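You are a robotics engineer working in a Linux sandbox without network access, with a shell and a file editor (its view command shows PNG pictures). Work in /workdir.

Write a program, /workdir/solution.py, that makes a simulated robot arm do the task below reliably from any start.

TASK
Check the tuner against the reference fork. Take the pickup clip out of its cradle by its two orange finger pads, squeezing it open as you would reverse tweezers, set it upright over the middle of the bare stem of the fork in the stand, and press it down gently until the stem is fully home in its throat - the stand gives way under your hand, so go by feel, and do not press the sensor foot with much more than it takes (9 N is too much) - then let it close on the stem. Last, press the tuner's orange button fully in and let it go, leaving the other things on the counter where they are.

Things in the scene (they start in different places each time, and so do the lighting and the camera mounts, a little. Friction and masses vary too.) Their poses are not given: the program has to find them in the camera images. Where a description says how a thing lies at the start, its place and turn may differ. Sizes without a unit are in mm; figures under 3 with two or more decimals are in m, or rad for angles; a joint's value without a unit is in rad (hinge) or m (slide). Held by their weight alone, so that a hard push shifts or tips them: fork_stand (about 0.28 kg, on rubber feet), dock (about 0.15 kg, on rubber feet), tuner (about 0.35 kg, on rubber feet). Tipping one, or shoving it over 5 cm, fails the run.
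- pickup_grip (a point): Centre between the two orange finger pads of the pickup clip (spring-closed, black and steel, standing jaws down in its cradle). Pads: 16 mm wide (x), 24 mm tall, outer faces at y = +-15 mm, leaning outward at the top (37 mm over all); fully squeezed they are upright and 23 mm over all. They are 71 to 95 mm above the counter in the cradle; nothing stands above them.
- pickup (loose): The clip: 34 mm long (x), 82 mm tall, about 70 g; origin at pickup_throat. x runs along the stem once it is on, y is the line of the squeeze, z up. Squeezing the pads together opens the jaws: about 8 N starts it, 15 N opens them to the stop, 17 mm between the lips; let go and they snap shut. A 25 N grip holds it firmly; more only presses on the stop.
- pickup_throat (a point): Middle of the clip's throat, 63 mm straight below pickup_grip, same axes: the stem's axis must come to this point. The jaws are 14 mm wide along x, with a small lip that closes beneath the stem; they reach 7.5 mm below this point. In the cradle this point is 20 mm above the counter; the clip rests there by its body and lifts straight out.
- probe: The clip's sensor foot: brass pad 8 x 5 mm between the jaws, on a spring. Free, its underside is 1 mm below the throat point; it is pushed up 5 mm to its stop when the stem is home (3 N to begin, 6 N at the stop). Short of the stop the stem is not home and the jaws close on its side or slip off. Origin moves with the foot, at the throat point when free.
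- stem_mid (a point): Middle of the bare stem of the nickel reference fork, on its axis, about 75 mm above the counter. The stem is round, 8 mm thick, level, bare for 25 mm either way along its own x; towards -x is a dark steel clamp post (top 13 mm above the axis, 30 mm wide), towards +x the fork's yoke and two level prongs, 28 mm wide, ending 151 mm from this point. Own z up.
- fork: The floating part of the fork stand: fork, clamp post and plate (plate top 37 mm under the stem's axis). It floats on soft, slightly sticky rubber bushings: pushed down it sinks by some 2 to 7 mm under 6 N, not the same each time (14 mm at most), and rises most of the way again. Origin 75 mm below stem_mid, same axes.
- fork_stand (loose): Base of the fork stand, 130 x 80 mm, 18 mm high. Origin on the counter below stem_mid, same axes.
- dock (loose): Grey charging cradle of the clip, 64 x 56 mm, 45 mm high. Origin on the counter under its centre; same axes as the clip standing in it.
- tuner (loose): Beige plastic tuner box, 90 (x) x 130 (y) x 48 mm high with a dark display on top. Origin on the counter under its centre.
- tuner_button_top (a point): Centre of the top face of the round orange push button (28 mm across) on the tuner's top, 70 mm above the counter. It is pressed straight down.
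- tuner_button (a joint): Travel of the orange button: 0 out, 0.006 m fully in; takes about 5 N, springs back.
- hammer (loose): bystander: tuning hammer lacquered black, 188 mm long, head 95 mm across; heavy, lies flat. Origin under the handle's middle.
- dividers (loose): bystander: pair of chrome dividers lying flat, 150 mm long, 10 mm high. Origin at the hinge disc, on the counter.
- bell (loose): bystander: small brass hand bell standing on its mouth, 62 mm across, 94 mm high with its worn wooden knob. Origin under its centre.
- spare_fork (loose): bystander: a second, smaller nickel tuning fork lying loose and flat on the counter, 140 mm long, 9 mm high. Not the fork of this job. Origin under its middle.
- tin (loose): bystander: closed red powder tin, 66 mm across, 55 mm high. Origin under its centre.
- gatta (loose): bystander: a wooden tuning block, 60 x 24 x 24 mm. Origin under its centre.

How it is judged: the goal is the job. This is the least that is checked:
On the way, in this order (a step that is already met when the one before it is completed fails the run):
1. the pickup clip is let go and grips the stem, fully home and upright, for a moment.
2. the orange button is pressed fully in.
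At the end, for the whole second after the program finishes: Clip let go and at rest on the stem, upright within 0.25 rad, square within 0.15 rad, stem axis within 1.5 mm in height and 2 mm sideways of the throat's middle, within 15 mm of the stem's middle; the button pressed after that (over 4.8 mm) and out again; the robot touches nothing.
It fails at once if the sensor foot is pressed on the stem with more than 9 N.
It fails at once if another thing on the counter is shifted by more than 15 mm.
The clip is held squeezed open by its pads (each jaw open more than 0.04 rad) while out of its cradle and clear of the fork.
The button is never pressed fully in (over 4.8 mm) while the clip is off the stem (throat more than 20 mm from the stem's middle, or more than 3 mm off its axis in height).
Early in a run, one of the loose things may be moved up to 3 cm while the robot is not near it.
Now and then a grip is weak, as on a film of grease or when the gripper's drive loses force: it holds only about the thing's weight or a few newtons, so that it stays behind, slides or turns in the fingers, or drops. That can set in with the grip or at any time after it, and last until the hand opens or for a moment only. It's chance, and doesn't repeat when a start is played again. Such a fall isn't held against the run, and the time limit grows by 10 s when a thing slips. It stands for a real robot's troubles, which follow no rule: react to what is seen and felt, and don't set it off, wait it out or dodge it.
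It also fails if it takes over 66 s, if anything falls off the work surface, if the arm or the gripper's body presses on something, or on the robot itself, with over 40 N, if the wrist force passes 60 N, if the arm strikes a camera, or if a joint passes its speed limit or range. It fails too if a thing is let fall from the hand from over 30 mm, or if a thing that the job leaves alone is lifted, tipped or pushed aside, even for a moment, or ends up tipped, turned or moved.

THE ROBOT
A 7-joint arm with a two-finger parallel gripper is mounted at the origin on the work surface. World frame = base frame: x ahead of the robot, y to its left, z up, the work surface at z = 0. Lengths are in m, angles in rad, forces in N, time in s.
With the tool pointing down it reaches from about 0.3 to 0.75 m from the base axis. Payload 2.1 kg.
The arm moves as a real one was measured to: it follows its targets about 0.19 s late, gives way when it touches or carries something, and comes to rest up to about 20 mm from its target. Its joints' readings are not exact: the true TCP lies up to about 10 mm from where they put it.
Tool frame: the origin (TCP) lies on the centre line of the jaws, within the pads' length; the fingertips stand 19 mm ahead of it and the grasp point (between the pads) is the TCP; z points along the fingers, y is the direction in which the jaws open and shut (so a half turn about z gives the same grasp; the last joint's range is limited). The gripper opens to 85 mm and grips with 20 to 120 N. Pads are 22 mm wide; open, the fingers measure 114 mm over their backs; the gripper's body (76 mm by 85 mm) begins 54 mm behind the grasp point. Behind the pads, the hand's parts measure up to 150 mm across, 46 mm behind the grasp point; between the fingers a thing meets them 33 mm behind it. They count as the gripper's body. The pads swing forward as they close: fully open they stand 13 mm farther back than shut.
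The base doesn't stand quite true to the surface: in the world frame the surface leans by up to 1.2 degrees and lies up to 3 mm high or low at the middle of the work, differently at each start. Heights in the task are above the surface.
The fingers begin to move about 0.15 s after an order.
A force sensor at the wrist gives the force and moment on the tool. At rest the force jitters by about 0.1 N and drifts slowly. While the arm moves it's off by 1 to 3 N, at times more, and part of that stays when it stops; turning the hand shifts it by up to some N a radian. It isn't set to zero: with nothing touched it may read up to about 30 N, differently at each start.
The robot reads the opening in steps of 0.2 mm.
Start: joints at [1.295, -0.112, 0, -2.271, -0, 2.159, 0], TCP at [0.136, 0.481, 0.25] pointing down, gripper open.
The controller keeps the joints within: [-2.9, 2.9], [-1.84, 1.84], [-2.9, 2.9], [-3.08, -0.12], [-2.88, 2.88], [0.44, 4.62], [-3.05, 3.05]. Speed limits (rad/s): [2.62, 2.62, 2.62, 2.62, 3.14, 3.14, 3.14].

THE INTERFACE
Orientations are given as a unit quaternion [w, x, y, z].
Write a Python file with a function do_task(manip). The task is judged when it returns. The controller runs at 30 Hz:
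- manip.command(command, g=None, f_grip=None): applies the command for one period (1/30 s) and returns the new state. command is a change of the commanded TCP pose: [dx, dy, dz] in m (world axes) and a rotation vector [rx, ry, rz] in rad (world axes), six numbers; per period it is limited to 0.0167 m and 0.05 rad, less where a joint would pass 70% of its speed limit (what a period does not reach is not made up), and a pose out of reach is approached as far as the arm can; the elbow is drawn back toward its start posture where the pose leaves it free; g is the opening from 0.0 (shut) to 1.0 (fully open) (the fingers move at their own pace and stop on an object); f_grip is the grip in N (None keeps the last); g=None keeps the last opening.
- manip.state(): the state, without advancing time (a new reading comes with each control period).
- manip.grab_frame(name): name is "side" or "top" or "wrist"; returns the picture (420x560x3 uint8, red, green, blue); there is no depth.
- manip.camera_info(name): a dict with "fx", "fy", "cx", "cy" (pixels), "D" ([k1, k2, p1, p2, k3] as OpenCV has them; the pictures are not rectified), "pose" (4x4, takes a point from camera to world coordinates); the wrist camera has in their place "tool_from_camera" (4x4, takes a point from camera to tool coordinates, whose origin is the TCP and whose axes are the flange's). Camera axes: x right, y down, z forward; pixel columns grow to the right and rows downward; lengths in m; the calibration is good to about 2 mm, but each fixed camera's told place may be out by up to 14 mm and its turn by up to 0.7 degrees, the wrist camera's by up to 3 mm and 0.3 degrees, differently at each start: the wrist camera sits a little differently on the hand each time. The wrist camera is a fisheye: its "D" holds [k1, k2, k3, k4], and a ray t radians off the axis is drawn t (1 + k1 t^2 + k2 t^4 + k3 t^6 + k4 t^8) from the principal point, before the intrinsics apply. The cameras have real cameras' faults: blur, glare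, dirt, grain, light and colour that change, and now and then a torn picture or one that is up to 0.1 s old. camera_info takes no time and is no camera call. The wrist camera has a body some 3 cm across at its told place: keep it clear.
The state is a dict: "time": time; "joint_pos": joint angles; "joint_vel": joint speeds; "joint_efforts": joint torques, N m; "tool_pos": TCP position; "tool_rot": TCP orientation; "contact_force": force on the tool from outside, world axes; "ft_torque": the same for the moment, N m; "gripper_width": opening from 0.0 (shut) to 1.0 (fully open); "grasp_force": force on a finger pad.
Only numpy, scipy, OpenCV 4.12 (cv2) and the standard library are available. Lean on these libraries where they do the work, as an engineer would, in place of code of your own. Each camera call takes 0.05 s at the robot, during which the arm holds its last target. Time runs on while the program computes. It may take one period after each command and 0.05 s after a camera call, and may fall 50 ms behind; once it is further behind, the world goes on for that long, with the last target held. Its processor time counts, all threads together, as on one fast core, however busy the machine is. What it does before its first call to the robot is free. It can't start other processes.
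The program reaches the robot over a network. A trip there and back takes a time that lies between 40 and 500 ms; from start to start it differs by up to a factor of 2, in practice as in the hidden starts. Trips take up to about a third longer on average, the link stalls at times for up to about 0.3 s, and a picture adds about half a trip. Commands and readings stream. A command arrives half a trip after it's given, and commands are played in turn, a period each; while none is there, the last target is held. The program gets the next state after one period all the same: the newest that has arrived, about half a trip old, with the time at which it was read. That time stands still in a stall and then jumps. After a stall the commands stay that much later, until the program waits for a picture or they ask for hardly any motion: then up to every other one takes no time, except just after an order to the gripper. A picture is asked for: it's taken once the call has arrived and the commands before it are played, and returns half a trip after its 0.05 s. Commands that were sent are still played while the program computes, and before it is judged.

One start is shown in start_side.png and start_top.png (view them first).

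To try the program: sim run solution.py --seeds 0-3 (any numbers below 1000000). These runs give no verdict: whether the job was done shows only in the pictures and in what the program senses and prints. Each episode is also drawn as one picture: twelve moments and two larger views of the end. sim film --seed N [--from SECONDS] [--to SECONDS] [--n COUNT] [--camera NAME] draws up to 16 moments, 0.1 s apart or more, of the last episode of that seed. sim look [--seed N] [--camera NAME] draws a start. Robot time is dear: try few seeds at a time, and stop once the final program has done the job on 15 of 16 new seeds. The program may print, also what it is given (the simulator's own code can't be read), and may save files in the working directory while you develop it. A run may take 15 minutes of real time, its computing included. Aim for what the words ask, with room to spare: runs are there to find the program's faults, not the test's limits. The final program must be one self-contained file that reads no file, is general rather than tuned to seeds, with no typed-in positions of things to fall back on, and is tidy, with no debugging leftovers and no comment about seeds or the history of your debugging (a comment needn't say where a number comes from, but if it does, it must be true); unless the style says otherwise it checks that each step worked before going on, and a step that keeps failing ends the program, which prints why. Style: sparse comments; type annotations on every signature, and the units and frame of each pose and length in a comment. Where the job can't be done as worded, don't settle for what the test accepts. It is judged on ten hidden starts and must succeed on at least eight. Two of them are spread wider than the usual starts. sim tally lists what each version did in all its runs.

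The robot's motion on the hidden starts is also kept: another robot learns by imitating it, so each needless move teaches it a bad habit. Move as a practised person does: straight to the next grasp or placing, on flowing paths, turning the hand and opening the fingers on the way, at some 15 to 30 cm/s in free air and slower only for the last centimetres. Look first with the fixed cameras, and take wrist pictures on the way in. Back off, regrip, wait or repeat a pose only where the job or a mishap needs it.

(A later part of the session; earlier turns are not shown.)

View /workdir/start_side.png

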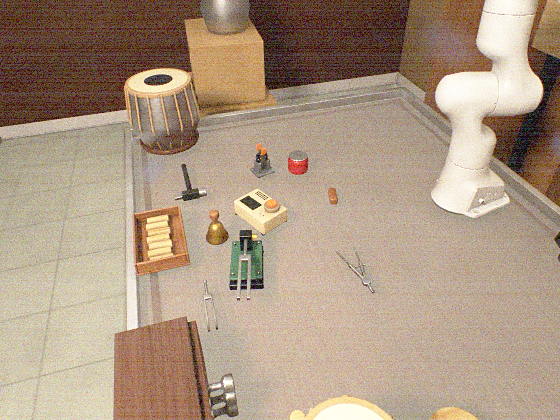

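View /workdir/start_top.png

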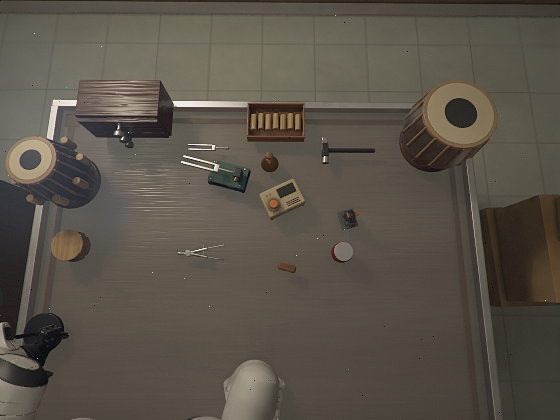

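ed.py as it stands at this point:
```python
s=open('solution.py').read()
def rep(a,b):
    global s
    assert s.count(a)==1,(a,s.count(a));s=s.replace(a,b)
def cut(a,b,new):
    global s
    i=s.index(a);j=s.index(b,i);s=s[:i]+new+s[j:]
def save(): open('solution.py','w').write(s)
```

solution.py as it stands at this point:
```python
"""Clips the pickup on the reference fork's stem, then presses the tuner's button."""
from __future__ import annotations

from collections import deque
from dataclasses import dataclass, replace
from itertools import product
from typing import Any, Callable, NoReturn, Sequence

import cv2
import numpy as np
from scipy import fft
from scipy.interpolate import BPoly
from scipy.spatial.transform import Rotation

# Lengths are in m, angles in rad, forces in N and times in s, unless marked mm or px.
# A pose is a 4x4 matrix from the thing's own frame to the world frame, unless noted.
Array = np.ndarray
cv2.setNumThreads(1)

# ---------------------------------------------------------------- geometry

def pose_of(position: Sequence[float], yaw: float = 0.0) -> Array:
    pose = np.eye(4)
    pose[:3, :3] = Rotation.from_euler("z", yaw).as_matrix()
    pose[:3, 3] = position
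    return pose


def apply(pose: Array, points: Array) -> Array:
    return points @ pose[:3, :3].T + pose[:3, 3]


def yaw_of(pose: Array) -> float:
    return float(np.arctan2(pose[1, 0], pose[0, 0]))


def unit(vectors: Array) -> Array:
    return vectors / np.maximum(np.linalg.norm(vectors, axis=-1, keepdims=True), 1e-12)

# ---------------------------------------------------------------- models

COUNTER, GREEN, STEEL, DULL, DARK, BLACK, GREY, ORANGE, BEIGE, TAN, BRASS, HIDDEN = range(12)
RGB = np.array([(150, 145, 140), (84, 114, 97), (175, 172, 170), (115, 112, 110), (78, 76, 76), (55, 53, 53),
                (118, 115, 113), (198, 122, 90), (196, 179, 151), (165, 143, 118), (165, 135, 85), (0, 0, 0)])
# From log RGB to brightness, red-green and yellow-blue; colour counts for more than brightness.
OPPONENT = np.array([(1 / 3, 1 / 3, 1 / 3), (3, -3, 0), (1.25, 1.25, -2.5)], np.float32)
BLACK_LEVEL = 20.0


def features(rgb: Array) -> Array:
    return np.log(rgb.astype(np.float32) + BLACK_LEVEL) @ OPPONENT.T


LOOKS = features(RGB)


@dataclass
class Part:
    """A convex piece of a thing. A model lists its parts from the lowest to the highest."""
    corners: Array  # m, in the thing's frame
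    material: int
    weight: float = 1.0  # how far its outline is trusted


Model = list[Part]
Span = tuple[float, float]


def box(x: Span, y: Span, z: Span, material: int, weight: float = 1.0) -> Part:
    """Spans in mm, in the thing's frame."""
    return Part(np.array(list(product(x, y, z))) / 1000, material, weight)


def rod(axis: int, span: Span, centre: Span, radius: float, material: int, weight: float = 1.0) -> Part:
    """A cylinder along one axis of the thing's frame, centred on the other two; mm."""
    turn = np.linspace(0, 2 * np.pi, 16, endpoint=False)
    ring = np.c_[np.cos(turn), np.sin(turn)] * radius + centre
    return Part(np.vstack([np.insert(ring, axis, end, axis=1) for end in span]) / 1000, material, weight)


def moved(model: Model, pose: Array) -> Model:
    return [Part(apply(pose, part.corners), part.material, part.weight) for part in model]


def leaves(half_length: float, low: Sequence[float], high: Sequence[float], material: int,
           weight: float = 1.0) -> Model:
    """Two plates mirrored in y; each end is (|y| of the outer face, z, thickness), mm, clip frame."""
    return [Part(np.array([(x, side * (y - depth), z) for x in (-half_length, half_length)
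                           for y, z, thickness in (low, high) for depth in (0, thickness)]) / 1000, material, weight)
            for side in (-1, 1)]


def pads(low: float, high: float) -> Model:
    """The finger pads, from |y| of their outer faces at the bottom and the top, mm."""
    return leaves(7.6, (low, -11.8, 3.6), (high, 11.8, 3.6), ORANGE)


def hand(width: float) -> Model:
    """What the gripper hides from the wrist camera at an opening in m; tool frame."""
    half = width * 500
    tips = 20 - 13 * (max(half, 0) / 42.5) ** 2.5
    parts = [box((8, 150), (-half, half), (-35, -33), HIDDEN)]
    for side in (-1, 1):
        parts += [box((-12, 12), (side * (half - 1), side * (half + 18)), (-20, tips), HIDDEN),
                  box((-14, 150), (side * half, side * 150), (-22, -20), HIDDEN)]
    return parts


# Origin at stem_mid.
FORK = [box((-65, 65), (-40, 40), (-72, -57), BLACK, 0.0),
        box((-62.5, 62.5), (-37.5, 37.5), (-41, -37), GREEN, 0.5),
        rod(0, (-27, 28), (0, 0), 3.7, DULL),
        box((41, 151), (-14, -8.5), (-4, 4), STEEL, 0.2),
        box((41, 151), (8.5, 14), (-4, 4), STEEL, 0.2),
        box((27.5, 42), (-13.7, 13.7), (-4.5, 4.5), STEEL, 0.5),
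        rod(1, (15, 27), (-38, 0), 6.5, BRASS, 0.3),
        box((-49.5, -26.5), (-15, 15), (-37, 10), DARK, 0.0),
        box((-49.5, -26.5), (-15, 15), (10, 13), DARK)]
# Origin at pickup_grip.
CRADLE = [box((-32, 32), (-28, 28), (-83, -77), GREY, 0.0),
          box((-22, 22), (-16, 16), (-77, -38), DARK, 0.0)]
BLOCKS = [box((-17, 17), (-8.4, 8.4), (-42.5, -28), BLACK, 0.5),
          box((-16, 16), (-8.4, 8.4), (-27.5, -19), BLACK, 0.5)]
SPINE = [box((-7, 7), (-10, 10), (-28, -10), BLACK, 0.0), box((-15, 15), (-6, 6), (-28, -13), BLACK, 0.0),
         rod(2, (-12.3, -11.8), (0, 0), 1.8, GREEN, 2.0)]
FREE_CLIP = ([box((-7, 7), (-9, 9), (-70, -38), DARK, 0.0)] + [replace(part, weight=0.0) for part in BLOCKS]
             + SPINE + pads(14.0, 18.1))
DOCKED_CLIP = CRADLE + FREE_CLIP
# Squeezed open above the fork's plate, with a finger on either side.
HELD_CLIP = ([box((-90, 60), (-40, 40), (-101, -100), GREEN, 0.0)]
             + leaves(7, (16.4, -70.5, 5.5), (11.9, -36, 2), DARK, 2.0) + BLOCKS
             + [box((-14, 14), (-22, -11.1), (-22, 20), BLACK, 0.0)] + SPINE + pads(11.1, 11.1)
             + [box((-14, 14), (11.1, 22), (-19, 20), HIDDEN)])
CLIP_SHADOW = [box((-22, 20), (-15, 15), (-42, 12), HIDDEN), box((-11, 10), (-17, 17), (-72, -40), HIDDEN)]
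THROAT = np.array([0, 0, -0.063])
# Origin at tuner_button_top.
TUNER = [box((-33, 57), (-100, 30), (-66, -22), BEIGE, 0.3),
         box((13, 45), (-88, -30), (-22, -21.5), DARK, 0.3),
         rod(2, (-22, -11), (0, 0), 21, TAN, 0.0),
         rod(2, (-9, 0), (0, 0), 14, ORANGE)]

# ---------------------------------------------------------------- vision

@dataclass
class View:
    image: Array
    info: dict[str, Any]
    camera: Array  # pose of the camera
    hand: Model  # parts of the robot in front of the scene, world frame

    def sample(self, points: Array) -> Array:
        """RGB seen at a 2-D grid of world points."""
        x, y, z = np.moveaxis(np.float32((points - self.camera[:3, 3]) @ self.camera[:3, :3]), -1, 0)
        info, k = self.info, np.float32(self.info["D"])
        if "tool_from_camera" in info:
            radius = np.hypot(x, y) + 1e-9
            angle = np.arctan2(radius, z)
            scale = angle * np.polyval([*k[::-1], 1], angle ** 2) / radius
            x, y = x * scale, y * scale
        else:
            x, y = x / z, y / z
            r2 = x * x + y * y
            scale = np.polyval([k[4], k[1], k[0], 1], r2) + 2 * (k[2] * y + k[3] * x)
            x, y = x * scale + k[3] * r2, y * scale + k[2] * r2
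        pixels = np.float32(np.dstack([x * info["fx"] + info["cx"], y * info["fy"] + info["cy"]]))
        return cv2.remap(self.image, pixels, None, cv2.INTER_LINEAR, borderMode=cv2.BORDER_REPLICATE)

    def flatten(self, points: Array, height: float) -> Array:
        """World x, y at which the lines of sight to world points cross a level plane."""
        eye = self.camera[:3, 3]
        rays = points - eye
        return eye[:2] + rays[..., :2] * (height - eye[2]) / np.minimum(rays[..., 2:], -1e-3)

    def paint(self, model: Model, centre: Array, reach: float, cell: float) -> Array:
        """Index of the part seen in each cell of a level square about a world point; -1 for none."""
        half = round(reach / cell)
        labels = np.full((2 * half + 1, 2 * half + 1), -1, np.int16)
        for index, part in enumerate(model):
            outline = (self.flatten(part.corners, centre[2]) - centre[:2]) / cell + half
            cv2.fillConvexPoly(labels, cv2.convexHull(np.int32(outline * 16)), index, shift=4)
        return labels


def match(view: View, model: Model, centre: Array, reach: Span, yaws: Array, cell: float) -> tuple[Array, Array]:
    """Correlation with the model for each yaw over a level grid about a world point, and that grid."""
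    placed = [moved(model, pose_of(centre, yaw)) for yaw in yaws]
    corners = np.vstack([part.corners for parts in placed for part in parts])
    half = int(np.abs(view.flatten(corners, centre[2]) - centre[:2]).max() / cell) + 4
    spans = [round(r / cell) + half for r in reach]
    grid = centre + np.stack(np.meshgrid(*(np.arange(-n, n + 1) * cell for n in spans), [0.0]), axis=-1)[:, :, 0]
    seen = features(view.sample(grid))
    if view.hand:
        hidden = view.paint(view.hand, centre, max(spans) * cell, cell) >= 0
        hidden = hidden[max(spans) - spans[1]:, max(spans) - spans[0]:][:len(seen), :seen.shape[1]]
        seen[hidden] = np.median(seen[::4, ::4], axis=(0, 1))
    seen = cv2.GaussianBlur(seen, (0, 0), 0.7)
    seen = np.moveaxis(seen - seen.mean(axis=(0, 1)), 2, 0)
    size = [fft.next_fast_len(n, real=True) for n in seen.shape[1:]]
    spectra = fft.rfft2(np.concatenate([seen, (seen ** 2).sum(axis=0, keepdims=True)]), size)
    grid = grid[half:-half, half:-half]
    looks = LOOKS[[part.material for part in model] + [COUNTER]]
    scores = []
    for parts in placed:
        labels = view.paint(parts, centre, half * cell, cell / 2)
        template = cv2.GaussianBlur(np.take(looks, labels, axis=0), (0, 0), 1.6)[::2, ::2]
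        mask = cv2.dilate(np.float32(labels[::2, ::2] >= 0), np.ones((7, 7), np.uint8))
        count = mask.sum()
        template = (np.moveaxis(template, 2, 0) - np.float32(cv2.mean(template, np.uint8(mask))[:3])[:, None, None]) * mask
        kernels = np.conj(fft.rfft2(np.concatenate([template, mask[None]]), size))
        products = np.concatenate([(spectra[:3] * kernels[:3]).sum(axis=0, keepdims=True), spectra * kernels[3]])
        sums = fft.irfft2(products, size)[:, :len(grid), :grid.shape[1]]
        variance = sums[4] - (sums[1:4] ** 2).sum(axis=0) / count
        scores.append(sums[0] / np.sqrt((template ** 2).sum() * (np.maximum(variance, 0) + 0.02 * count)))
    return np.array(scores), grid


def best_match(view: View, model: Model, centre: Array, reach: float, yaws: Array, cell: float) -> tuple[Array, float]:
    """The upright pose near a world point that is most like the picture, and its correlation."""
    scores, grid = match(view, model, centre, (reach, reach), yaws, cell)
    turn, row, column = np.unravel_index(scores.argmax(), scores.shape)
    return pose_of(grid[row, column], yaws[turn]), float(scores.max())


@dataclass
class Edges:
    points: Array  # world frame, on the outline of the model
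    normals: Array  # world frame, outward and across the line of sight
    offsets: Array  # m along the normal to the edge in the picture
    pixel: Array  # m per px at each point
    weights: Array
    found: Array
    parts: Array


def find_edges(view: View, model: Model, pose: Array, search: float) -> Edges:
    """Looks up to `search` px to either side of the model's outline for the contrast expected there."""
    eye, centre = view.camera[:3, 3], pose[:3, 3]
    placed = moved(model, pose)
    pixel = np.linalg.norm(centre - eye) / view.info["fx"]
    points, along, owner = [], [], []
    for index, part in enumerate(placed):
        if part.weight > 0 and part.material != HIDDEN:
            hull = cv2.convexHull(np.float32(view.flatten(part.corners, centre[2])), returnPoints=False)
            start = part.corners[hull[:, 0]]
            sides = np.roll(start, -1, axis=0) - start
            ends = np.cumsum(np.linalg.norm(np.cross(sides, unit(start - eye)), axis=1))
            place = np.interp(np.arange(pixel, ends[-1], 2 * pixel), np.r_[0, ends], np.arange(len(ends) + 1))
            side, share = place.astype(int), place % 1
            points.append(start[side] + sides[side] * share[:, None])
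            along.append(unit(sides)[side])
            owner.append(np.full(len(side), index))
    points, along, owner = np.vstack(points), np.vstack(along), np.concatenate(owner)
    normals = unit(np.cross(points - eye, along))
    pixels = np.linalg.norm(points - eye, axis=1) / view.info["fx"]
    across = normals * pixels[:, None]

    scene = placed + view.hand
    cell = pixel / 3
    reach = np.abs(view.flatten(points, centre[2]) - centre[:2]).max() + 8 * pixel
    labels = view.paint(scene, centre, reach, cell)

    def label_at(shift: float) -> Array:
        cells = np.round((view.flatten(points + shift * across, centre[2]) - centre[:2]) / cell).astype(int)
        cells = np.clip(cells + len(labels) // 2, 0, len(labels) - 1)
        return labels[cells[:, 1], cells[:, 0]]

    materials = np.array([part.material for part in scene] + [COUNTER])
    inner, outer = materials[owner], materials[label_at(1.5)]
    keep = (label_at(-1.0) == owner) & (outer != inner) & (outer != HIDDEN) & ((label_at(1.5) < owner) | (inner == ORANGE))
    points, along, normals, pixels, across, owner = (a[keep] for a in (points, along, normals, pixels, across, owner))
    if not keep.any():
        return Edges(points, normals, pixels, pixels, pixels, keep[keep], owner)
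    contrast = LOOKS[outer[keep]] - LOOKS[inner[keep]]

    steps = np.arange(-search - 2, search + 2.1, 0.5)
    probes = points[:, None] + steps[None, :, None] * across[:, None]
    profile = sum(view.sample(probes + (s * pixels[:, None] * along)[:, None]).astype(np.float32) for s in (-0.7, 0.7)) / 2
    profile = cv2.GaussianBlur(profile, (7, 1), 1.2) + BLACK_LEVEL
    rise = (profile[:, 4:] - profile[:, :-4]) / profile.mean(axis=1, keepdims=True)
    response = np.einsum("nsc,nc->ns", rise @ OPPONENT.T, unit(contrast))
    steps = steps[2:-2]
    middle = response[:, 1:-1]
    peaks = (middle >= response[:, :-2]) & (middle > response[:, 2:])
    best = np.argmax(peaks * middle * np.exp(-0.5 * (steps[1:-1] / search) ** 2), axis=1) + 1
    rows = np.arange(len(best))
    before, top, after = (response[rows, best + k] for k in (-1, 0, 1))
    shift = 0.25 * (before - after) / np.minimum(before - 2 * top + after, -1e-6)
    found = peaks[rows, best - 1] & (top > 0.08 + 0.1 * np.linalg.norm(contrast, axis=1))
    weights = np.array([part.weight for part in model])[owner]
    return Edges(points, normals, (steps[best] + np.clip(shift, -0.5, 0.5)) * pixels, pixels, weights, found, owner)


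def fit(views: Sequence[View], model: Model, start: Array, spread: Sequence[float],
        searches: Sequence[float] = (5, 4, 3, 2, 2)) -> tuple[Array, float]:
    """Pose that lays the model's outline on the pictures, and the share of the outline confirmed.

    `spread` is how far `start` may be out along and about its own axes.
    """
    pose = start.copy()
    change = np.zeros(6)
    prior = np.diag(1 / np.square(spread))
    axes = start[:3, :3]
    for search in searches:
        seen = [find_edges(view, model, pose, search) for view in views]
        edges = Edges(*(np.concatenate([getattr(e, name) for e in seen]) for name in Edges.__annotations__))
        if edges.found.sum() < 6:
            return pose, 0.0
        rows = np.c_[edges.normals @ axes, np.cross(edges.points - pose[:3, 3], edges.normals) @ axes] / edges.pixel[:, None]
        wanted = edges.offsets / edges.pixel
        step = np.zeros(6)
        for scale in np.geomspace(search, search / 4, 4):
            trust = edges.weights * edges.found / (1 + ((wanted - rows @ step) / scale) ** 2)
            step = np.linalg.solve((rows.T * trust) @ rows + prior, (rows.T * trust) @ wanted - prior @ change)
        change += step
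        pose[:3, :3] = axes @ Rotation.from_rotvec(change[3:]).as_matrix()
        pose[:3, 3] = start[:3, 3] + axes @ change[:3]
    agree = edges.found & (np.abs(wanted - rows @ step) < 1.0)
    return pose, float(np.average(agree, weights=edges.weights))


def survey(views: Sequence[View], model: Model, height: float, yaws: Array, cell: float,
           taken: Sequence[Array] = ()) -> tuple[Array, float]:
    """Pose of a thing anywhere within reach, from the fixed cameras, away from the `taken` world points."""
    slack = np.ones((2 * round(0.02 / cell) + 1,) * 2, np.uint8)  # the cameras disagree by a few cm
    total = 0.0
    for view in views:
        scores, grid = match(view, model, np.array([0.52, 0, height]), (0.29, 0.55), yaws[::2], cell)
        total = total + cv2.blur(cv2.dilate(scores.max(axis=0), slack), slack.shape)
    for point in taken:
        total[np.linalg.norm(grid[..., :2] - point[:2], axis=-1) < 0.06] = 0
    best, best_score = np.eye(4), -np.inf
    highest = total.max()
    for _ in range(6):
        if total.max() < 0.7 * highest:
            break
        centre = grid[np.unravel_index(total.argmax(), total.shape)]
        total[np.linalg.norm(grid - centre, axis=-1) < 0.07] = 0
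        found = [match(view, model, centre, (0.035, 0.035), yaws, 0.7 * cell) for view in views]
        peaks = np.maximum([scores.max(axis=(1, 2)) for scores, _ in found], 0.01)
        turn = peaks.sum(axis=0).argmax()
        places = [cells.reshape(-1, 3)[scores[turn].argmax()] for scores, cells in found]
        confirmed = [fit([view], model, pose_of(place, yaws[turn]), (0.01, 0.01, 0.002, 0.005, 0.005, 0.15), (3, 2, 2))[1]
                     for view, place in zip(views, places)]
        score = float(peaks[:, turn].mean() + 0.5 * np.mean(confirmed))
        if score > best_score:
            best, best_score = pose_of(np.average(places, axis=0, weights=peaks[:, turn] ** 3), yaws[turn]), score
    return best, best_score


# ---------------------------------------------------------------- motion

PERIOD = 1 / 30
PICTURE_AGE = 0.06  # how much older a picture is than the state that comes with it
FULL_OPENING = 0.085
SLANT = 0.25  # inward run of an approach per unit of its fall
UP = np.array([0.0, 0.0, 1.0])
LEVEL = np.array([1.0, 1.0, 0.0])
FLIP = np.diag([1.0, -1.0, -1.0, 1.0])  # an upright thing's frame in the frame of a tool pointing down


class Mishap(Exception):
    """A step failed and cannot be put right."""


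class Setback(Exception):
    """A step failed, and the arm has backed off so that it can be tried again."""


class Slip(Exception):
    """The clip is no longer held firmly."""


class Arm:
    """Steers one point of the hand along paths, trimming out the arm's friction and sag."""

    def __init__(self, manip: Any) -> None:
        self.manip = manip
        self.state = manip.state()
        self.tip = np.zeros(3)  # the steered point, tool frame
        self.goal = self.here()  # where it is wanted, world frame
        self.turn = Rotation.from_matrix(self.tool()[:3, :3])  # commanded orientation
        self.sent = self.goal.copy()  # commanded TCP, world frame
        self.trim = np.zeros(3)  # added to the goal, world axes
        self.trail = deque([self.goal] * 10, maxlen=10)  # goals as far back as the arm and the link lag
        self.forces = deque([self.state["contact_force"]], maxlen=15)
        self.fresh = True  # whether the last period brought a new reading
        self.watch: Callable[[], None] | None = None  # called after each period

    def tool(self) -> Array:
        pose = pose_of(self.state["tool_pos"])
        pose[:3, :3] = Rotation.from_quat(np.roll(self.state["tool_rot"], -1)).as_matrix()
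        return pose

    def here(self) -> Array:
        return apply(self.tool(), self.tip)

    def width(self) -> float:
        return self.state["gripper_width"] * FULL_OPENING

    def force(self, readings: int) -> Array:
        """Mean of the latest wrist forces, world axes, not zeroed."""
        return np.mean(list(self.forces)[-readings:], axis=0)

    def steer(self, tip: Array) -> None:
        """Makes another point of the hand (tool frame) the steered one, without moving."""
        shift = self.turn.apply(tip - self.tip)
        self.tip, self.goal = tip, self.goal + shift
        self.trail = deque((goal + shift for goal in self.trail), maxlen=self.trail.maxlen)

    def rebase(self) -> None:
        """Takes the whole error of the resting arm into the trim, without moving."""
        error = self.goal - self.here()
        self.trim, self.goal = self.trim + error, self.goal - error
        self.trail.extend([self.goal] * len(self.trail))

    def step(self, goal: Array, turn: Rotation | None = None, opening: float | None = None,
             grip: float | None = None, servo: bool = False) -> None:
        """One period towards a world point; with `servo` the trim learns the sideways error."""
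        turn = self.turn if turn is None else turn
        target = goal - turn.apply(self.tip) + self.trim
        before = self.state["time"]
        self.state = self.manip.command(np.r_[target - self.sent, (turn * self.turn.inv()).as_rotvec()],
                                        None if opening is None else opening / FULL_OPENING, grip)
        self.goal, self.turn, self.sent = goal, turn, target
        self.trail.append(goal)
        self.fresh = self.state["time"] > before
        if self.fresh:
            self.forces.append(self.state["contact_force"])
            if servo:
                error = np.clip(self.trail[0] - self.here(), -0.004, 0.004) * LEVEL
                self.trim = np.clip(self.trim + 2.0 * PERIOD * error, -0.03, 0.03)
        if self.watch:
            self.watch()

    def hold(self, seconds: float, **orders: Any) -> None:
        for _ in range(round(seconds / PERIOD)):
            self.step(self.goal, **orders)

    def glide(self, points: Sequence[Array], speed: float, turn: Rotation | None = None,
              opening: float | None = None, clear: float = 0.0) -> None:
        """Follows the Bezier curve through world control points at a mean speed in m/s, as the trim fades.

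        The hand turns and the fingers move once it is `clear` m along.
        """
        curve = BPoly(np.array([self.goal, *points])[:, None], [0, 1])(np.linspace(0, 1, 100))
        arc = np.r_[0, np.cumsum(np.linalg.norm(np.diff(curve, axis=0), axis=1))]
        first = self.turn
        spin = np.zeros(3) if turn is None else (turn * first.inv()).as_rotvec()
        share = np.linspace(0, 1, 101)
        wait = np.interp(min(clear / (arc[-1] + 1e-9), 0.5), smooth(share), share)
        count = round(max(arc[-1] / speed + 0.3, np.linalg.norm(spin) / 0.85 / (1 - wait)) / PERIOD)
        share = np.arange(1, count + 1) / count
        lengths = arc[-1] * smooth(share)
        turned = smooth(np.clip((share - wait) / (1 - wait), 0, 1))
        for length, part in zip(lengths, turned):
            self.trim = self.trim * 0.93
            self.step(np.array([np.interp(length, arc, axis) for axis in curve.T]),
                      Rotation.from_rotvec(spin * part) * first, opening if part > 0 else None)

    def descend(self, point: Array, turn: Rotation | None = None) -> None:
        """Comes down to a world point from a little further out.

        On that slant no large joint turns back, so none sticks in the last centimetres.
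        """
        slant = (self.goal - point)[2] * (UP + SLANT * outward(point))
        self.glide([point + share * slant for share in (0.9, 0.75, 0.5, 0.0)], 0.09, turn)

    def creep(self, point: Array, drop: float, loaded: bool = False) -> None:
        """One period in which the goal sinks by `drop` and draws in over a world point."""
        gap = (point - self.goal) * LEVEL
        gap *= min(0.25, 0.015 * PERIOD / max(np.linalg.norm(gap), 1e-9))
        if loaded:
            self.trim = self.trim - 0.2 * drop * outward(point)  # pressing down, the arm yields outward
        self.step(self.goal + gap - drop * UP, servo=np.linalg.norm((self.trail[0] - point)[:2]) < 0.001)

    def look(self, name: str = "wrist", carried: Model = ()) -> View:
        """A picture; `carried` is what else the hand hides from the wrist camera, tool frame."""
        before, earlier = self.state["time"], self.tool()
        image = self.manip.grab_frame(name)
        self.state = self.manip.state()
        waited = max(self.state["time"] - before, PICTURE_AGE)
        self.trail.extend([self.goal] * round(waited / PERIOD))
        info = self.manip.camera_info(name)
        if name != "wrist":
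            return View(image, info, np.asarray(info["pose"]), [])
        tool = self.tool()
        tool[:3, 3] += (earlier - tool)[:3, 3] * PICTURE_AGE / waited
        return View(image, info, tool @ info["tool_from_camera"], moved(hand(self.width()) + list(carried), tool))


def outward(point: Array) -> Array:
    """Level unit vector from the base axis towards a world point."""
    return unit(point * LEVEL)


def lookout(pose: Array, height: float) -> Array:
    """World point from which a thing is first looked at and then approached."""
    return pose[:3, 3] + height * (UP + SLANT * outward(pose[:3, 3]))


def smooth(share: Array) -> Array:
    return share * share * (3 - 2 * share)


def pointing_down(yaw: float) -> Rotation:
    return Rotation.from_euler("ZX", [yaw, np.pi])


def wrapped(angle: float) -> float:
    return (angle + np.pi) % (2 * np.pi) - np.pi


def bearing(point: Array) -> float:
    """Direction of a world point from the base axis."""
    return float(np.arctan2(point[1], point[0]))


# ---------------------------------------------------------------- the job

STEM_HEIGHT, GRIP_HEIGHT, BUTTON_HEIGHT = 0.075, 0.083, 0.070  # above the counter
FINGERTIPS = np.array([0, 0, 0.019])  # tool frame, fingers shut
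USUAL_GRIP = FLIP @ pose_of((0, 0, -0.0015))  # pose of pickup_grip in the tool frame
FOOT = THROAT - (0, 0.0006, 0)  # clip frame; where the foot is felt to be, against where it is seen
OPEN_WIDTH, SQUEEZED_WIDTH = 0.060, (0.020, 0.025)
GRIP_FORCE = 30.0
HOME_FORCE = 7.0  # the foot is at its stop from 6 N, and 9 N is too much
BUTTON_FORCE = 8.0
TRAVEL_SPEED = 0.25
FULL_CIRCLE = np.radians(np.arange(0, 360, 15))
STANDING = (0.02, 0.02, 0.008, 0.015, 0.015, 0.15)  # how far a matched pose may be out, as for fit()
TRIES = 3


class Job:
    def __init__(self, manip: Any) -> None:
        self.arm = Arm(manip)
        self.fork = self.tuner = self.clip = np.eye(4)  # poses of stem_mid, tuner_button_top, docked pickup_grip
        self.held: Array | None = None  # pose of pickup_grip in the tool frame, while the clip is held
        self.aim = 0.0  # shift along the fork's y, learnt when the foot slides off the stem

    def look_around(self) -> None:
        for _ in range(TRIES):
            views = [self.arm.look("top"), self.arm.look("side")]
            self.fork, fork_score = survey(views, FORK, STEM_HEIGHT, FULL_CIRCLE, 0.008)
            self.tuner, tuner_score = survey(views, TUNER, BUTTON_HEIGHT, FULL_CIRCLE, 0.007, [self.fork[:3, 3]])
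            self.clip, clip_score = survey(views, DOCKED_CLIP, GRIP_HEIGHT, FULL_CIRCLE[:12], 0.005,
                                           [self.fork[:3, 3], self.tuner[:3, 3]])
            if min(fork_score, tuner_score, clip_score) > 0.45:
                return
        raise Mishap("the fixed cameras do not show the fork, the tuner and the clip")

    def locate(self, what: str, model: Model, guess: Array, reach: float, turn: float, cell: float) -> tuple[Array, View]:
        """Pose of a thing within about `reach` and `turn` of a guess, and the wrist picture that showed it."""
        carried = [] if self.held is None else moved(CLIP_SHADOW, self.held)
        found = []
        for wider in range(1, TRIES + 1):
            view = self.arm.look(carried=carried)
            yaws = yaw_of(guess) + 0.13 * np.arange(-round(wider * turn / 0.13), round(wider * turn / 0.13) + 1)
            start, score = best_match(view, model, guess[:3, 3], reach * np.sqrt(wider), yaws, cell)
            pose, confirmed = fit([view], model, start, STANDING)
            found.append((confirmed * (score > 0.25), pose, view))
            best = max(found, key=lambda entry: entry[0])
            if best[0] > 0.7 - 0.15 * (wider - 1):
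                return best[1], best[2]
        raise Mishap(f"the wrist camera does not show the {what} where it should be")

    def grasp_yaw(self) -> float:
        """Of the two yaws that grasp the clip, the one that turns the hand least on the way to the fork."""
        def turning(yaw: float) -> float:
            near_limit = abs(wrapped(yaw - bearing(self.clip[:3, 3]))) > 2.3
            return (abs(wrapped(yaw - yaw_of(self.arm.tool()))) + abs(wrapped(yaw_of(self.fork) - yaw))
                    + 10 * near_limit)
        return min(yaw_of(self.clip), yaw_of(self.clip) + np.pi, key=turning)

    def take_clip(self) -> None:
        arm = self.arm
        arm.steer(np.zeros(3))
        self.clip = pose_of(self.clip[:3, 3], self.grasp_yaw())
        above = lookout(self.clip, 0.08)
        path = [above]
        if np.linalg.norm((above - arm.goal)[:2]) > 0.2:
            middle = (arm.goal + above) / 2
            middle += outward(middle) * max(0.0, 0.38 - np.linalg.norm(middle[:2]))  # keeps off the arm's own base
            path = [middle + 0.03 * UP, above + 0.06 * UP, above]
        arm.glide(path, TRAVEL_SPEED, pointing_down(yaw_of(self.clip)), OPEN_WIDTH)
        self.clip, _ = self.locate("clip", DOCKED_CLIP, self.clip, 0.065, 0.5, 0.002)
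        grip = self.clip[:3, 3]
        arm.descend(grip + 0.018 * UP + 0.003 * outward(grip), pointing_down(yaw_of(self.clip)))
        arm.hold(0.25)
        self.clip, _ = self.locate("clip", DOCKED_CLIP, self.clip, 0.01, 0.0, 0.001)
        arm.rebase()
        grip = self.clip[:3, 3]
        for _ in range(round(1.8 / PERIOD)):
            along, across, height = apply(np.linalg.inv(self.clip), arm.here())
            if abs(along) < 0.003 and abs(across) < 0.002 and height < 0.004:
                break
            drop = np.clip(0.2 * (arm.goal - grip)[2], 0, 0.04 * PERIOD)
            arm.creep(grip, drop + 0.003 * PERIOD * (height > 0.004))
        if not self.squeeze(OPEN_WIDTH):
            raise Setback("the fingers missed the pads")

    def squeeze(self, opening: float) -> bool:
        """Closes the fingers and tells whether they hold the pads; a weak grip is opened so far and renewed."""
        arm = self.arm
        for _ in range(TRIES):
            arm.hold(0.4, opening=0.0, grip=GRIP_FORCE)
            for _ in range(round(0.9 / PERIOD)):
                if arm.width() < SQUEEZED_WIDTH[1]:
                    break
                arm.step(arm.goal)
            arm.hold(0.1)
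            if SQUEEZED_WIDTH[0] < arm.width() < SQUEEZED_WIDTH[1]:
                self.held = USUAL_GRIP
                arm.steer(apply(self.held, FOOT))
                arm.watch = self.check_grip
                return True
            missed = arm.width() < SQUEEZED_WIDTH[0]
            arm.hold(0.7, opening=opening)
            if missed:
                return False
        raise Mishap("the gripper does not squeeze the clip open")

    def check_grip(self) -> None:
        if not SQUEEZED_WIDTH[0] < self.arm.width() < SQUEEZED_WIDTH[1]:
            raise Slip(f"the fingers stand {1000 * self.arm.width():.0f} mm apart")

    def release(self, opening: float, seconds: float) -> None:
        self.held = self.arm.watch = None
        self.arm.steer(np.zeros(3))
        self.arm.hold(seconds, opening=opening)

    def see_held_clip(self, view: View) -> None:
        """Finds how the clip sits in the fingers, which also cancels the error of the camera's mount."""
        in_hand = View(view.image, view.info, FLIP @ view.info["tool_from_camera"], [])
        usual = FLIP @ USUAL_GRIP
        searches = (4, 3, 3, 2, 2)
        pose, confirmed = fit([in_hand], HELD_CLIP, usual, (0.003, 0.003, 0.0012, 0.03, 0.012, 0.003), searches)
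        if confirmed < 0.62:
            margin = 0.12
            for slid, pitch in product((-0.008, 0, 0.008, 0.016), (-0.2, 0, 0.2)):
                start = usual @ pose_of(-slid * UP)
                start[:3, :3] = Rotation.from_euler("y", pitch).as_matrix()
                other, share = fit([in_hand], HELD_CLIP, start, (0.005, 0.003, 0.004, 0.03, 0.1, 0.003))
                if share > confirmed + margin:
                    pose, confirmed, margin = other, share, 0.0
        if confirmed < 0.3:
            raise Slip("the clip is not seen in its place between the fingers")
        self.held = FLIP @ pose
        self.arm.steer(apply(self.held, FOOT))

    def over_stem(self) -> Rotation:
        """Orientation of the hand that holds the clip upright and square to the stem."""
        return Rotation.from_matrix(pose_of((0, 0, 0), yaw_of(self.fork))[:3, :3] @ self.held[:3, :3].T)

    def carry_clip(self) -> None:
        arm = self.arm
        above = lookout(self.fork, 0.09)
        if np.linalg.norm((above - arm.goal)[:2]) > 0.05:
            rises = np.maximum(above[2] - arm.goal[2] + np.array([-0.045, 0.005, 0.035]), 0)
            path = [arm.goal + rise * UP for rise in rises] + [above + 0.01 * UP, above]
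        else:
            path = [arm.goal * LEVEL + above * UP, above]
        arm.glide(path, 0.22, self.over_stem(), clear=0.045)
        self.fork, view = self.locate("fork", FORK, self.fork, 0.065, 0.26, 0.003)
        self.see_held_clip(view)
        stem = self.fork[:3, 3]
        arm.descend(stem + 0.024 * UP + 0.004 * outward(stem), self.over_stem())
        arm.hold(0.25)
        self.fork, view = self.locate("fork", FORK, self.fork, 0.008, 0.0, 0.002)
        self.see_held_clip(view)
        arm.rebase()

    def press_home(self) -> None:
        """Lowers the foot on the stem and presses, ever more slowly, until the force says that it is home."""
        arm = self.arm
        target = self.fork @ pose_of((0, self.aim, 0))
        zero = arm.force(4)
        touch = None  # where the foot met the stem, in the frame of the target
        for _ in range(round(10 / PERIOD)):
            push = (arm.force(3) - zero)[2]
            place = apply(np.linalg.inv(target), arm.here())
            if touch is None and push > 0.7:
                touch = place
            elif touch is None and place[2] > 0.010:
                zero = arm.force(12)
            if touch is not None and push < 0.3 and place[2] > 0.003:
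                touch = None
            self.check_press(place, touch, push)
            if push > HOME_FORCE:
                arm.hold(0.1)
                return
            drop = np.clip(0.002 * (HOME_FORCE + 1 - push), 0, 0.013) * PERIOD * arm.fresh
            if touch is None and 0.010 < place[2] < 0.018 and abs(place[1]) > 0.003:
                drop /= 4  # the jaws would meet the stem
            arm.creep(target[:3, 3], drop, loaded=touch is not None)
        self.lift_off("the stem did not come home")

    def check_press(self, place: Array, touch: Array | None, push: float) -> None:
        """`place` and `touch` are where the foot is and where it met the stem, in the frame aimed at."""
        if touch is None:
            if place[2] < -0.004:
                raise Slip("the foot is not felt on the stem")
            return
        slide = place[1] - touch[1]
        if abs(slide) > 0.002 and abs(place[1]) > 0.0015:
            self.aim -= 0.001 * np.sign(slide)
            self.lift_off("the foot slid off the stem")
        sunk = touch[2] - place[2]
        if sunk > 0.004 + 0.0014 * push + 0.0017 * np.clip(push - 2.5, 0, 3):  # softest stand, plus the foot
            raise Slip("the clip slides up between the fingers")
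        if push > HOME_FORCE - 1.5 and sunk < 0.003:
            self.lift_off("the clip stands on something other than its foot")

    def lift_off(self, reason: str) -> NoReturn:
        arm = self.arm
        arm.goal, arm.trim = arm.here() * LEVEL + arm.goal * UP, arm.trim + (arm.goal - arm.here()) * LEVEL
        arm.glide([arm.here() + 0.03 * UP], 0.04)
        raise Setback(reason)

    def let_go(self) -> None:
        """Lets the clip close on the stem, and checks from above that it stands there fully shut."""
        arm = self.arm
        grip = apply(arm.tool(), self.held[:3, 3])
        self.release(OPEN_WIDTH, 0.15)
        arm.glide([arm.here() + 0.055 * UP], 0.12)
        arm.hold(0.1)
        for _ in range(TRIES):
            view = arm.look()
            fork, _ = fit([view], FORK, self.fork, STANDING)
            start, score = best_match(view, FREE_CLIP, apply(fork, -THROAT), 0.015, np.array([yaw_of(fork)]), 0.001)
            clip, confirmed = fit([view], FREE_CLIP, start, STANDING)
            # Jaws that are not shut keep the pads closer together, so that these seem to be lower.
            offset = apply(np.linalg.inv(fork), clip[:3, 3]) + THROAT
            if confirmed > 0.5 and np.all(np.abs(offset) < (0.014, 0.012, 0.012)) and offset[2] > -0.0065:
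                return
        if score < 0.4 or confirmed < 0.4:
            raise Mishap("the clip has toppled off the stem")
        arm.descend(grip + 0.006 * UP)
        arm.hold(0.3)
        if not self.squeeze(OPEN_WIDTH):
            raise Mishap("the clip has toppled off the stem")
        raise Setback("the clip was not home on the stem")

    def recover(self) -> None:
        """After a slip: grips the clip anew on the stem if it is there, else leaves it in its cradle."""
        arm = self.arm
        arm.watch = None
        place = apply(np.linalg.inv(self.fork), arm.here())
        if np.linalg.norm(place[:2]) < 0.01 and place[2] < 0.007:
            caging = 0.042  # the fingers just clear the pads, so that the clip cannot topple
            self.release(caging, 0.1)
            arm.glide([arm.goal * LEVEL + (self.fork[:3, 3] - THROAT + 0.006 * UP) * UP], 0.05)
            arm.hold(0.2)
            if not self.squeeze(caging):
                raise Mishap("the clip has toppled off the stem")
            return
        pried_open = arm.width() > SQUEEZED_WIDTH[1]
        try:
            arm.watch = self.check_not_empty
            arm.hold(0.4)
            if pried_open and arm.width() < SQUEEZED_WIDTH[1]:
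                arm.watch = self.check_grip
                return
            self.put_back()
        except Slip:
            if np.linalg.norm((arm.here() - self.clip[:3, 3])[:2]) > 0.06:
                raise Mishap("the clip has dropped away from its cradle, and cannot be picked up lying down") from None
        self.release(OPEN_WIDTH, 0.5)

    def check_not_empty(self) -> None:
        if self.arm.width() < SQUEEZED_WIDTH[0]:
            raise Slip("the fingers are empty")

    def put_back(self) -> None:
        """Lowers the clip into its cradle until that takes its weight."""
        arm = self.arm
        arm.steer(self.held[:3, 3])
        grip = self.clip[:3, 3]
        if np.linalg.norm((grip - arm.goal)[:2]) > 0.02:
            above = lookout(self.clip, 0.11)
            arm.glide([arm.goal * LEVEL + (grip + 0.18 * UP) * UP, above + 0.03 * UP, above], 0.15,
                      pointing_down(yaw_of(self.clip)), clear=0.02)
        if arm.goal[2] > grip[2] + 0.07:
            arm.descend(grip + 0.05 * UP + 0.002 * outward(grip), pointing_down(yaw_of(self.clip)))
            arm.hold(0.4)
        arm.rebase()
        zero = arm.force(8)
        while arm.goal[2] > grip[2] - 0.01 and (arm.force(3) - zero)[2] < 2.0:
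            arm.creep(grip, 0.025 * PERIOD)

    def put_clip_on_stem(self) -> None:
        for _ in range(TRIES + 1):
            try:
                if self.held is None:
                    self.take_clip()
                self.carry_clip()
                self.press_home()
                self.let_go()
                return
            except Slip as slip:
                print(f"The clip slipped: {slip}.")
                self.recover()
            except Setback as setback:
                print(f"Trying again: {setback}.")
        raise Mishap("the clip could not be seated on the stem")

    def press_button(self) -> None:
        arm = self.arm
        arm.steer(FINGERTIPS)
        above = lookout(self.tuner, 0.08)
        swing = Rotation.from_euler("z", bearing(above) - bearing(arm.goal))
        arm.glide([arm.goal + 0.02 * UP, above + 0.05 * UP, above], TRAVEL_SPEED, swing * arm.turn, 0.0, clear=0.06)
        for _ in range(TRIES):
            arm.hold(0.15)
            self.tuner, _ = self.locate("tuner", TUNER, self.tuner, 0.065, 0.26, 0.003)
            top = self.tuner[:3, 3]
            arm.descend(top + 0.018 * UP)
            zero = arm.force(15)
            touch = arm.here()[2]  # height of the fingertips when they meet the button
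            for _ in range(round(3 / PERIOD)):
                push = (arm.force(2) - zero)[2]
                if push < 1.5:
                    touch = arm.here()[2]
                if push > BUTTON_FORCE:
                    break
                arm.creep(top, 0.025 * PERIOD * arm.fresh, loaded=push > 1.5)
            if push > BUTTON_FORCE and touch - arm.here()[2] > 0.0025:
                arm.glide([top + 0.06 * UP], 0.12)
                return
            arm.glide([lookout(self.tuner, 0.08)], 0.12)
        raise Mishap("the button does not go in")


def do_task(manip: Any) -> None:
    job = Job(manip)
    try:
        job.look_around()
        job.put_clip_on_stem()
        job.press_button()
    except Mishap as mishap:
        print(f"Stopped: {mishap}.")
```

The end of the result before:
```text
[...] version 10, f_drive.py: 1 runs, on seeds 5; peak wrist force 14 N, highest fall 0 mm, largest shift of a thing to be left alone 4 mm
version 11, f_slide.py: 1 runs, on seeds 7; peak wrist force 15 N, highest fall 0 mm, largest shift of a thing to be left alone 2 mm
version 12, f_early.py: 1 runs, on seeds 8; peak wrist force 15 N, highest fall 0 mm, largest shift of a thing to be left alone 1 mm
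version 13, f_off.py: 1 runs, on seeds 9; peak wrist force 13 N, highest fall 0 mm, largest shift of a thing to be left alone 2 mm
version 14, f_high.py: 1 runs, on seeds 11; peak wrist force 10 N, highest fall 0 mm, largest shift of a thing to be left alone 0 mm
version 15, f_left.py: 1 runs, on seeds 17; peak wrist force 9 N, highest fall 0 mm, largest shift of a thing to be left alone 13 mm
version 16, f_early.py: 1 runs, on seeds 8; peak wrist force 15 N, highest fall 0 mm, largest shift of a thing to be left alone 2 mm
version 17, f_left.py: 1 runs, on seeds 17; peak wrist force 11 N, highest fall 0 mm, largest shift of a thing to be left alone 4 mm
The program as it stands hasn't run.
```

```bash
cd /workdir && grep -E "peaks|^seed" all.txt | tail -60 | cut -c1-330; awk 'length>120{print FILENAME": "FNR": "length}' solution.py
```

```text
seed 4: ran (23.24 s, 0.2 s of it while the program computed)
  peaks (forces smoothed over 0.04 s; joint_speed as a share of its limit): {'wrist_N': 7.01, 'joint_speed': 0.3}
seed 5: ran (26.57 s, 0.17 s of it while the program computed)
  peaks (forces smoothed over 0.04 s; joint_speed as a share of its limit): {'wrist_N': 11.85, 'joint_speed': 0.25}
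seed 6: ran (22.64 s, 0.22 s of it while the program computed)
  peaks (forces smoothed over 0.04 s; joint_speed as a share of its limit): {'wrist_N': 7.27, 'joint_speed': 0.27}
seed 7: ran (24.73 s, 0.15 s of it while the program computed)
  peaks (forces smoothed over 0.04 s; joint_speed as a share of its limit): {'wrist_N': 13.55, 'joint_speed': 0.28}
seed 8: ran (28.87 s, 0.27 s of it while the program computed)
  peaks (forces smoothed over 0.04 s; joint_speed as a share of its limit): {'wrist_N': 15.39, 'joint_speed': 0.26}
seed 9: ran (26.06 s, 0.17 s of it while the program computed)
  peaks (forces smoothed over 0.04 s; joint_speed as a share of its limit): {'wrist_N': 15.52, 'joint_speed': 0.26}
seed 10: ran (26.56 s, 0.26 s of it while the program computed)
  peaks (forces smoothed over 0.04 s; joint_speed as a share of its limit): {'wrist_N': 11.56, 'joint_speed': 0.4}
seed 11: ran (24.58 s, 0.33 s of it while the program computed)
  peaks (forces smoothed over 0.04 s; joint_speed as a share of its limit): {'wrist_N': 11.64, 'joint_speed': 0.45}
seed 4 drawn, picture: /workdir/pics/film_40_4.png
seed 5 drawn, picture: /workdir/pics/film_40_5.png
seed 6 drawn, picture: /workdir/pics/film_40_6.png
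seed 7 drawn, picture: /workdir/pics/film_40_7.png
seed 8 drawn, picture: /workdir/pics/film_40_8.png
seed 9 drawn, picture: /workdir/pics/film_40_9.png
seed 10 drawn, picture: /workdir/pics/film_40_10.png
seed 11 drawn, picture: /workdir/pics/film_40_11.png
seed 12: stopped at 21.21 s: the program stopped with an error, or used up its computing time (21.21 s, 0.23 s of it while the program computed)
  peaks (forces smoothed over 0.04 s; joint_speed as a share of its limit): {'wrist_N': 7.48, 'joint_speed': 0.29}
seed 13: stopped at 21.86 s: the program stopped with an error, or used up its computing time (21.86 s, 0.42 s of it while the program computed)
  peaks (forces smoothed over 0.04 s; joint_speed as a share of its limit): {'wrist_N': 7.34, 'joint_speed': 0.28}
seed 14: stopped at 21.08 s: the program stopped with an error, or used up its computing time (21.08 s, 0.35 s of it while the program computed)
  peaks (forces smoothed over 0.04 s; joint_speed as a share of its limit): {'wrist_N': 8.51, 'joint_speed': 0.23}
seed 15: stopped at 21.55 s: the program stopped with an error, or used up its computing time (21.55 s, 0.33 s of it while the program computed)
  peaks (forces smoothed over 0.04 s; joint_speed as a share of its limit): {'wrist_N': 8.91, 'joint_speed': 0.3}
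seed 16: stopped at 23.37 s: the program stopped with an error, or used up its computing time (23.37 s, 0.21 s of it while the program computed)
  peaks (forces smoothed over 0.04 s; joint_speed as a share of its limit): {'wrist_N': 8.04, 'joint_speed': 0.38}
seed 17: stopped at 20.60 s: the program stopped with an error, or used up its computing time (20.6 s, 0.23 s of it while the program computed)
  peaks (forces smoothed over 0.04 s; joint_speed as a share of its limit): {'wrist_N': 8.02, 'joint_speed': 0.23}
seed 18: stopped at 21.97 s: the program stopped with an error, or used up its computing time (21.97 s, 0.41 s of it while the program computed)
  peaks (forces smoothed over 0.04 s; joint_speed as a share of its limit): {'wrist_N': 9.71, 'joint_speed': 0.27}
seed 19: stopped at 22.83 s: the program stopped with an error, or used up its computing time (22.83 s, 0.23 s of it while the program computed)
  peaks (forces smoothed over 0.04 s; joint_speed as a share of its limit): {'wrist_N': 10.11, 'joint_speed': 0.27}
seed 12 drawn, picture: /workdir/pics/film_52_12.png
seed 13 drawn, picture: /workdir/pics/film_52_13.png
seed 14 drawn, picture: /workdir/pics/film_52_14.png
seed 15 drawn, picture: /workdir/pics/film_52_15.png
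seed 16 drawn, picture: /workdir/pics/film_52_16.png
seed 17 drawn, picture: /workdir/pics/film_52_17.png
seed 18 drawn, picture: /workdir/pics/film_52_18.png
seed 19 drawn, picture: /workdir/pics/film_52_19.png
solution.py: 208: 123
solution.py: 269: 123
solution.py: 277: 123
solution.py: 308: 125
solution.py: 342: 122
solution.py: 552: 122
```

```bash
cd /workdir && cp solution.py sol_pre_tidy.py && cat > e_t.py <<'EOF'
from ed import *
import ed
rep('''cv2.setNumThreads(1)

# ---------------------------------------------------------------- geometry

def pose_of(position: Sequence[float], yaw: float = 0.0) -> Array:
''','''cv2.setNumThreads(1)


# ---------------------------------------------------------------- geometry

def pose_of(position: Sequence[float], yaw: float = 0.0) -> Array:
''')
rep('''keepdims=True), 1e-12)

# ----''','''keepdims=True), 1e-12)


# ----''')
rep('''ORANGE)]

# ----''','''ORANGE)]


# ----''')
rep('''# A pose is a 4x4 matrix from the thing's own frame to the world frame, unless noted.
''','''# A pose is a 4x4 matrix from the thing's own frame to the world frame, and a point, a height
# or an orientation is in the world frame, unless noted.
''')
rep('''# Origin at stem_mid.
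''','''# Sizes in mm, fork frame, origin at stem_mid.
''')
rep('''# Origin at pickup_grip.
''','''# Sizes in mm, clip frame, origin at pickup_grip.
''')
rep('''# Origin at tuner_button_top.
''','''# Sizes in mm, tuner frame, origin at tuner_button_top.
''')
rep('''THROAT = np.array([0, 0, -0.063])
''','''THROAT = np.array([0, 0, -0.063])  # m, clip frame
''')
rep('''        """Index of the part seen in each cell of a level square about a world point; -1 for none."""
''','''        """Index of the part seen in each cell of a level square about a world point; -1 for none.

        The model is in the world frame; `reach` (half the side) and `cell` are in m.
        """
''')
rep('''    """Correlation with the model for each yaw over a level grid about a world point, and that grid."""
''','''    """Correlation with the model for each yaw over a level grid about a world point, and that grid.

    The grid extends by `reach` m along world x and y either way, in steps of `cell` m.
    """
''')
rep('''        template = (np.moveaxis(template, 2, 0) - np.float32(cv2.mean(template, np.uint8(mask))[:3])[:, None, None]) * mask
''','''        template = np.moveaxis(template - np.float32(cv2.mean(template, np.uint8(mask))[:3]), 2, 0) * mask
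''')
rep('''    """The upright pose near a world point that is most like the picture, and its correlation."""
''','''    """The upright pose within `reach` m of a world point that is most like the picture, and its correlation."""
''')
rep('''    found: Array
    parts: Array
''','''    found: Array  # whether the picture shows an edge there
''')
rep('''    keep = (label_at(-1.0) == owner) & (outer != inner) & (outer != HIDDEN) & ((label_at(1.5) < owner) | (inner == ORANGE))
''','''    uncovered = (label_at(-1.0) == owner) & ((label_at(1.5) < owner) | (inner == ORANGE))
    keep = uncovered & (outer != inner) & (outer != HIDDEN)
''')
rep('''keep[keep], owner)''','''keep[keep])''')
rep('''weights, found, owner)''','''weights, found)''')
rep('''    profile = sum(view.sample(probes + (s * pixels[:, None] * along)[:, None]).astype(np.float32) for s in (-0.7, 0.7)) / 2
''','''    aside = (0.7 * pixels[:, None] * along)[:, None]
    profile = (view.sample(probes - aside).astype(np.float32) + view.sample(probes + aside)) / 2
''')
rep('''    `spread` is how far `start` may be out along and about its own axes.
''','''    `spread` is how far `start` may be out along (m) and about (rad) its own axes, and `searches` is
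    how far edges are sought in each round (px).
''')
rep('''        rows = np.c_[edges.normals @ axes, np.cross(edges.points - pose[:3, 3], edges.normals) @ axes] / edges.pixel[:, None]
''','''        moments = np.cross(edges.points - pose[:3, 3], edges.normals)
        rows = np.c_[edges.normals @ axes, moments @ axes] / edges.pixel[:, None]
''')
rep('''    """Pose of a thing anywhere within reach, from the fixed cameras, away from the `taken` world points."""
''','''    """Pose of a thing anywhere within the arm's reach, from the fixed cameras, and its score.

    Its origin is `height` m above the counter and away from the `taken` world points; `cell` is in m.
    """
''')
rep('''        confirmed = [fit([view], model, pose_of(place, yaws[turn]), (0.01, 0.01, 0.002, 0.005, 0.005, 0.15), (3, 2, 2))[1]
''','''        confirmed = [fit([view], model, pose_of(place, yaws[turn]), spread, (3, 2, 2))[1]
''')
rep('''    best, best_score = np.eye(4), -np.inf
''','''    spread = (0.01, 0.01, 0.002, 0.005, 0.005, 0.15)
    best, best_score = np.eye(4), -np.inf
''')
rep('''    def locate(self, what: str, model: Model, guess: Array, reach: float, turn: float, cell: float) -> tuple[Array, View]:
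        """Pose of a thing within about `reach` and `turn` of a guess, and the wrist picture that showed it."""
''','''    def locate(self, what: str, model: Model, guess: Array, reach: float, turn: float,
               cell: float) -> tuple[Array, View]:
        """Pose of a thing within about `reach` m and `turn` rad of a guessed pose, and the wrist picture of it."""
''')
rep('''carried: Model = ()) -> View''','''carried: Sequence[Part] = ()) -> View''')
rep('''    """World point from which a thing is first looked at and then approached."""''','''    """World point, `height` m above a thing, from which it is first looked at and then approached."""''')
rep('''        """One period towards a world point; with `servo` the trim learns the sideways error."""
''','''        """One period towards a world point, `opening` in m; with `servo` the trim learns the sideways error."""
''')
rep('''goal sinks by `drop` and''','''goal sinks by `drop` m and''')
rep('''    def tool(self) -> Array:
''','''    def tool(self) -> Array:
        """Pose of the TCP."""
''')
rep('''    def here(self) -> Array:
''','''    def here(self) -> Array:
        """World position of the steered point."""
''')
rep('''    def width(self) -> float:
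''','''    def width(self) -> float:
        """Opening of the fingers in m."""
''')
rep('''FULL_OPENING = 0.085
''','''FULL_OPENING = 0.085  # m
''')
rep('''PICTURE_AGE = 0.06  # how''','''PICTURE_AGE = 0.06  # s; how''')
rep('''0.075, 0.083, 0.070  # above the counter''','''0.075, 0.083, 0.070  # m above the counter''')
rep('''0.060, (0.020, 0.025)
''','''0.060, (0.020, 0.025)  # m between the fingers
''')
rep('''TRAVEL_SPEED = 0.25
''','''TRAVEL_SPEED = 0.25  # m/s
''')
rep('''self.aim = 0.0  # shift''','''self.aim = 0.0  # m of shift''')
rep('''a weak grip is opened so far and renewed."""''','''a weak grip is renewed from `opening` m."""''')
save()
EOF
python3 e_t.py && awk 'length>120{print FNR": "length}' solution.py; python3 -m pyflakes solution.py 2>&1 | head; grep -n "\.parts" *.py | head
python3 - <<'EOF'
import ast,re
s=open('/workdir/solution.py').read();t=ast.parse(s)
for n in ast.walk(t):
    if isinstance(n,ast.FunctionDef):
        a=n.args
        if n.returns is None or any(x.annotation is None and x.arg!='self' for x in a.args+a.kwonlyargs+([a.kwarg] if a.kwarg else [])): print('ann',n.name)
        if len(re.findall(r'\b'+n.name+r'\b',s))<2: print('unused',n.name)
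    if isinstance(n,ast.Name) and isinstance(n.ctx,ast.Store) and len(re.findall(r'\b'+n.id+r'\b',s))<2: print('unused',n.id)
EOF
```

```text
dims.py:27:                obs.append((gi,v,P[e.found],e.parts[e.found]))
unused do_task
```

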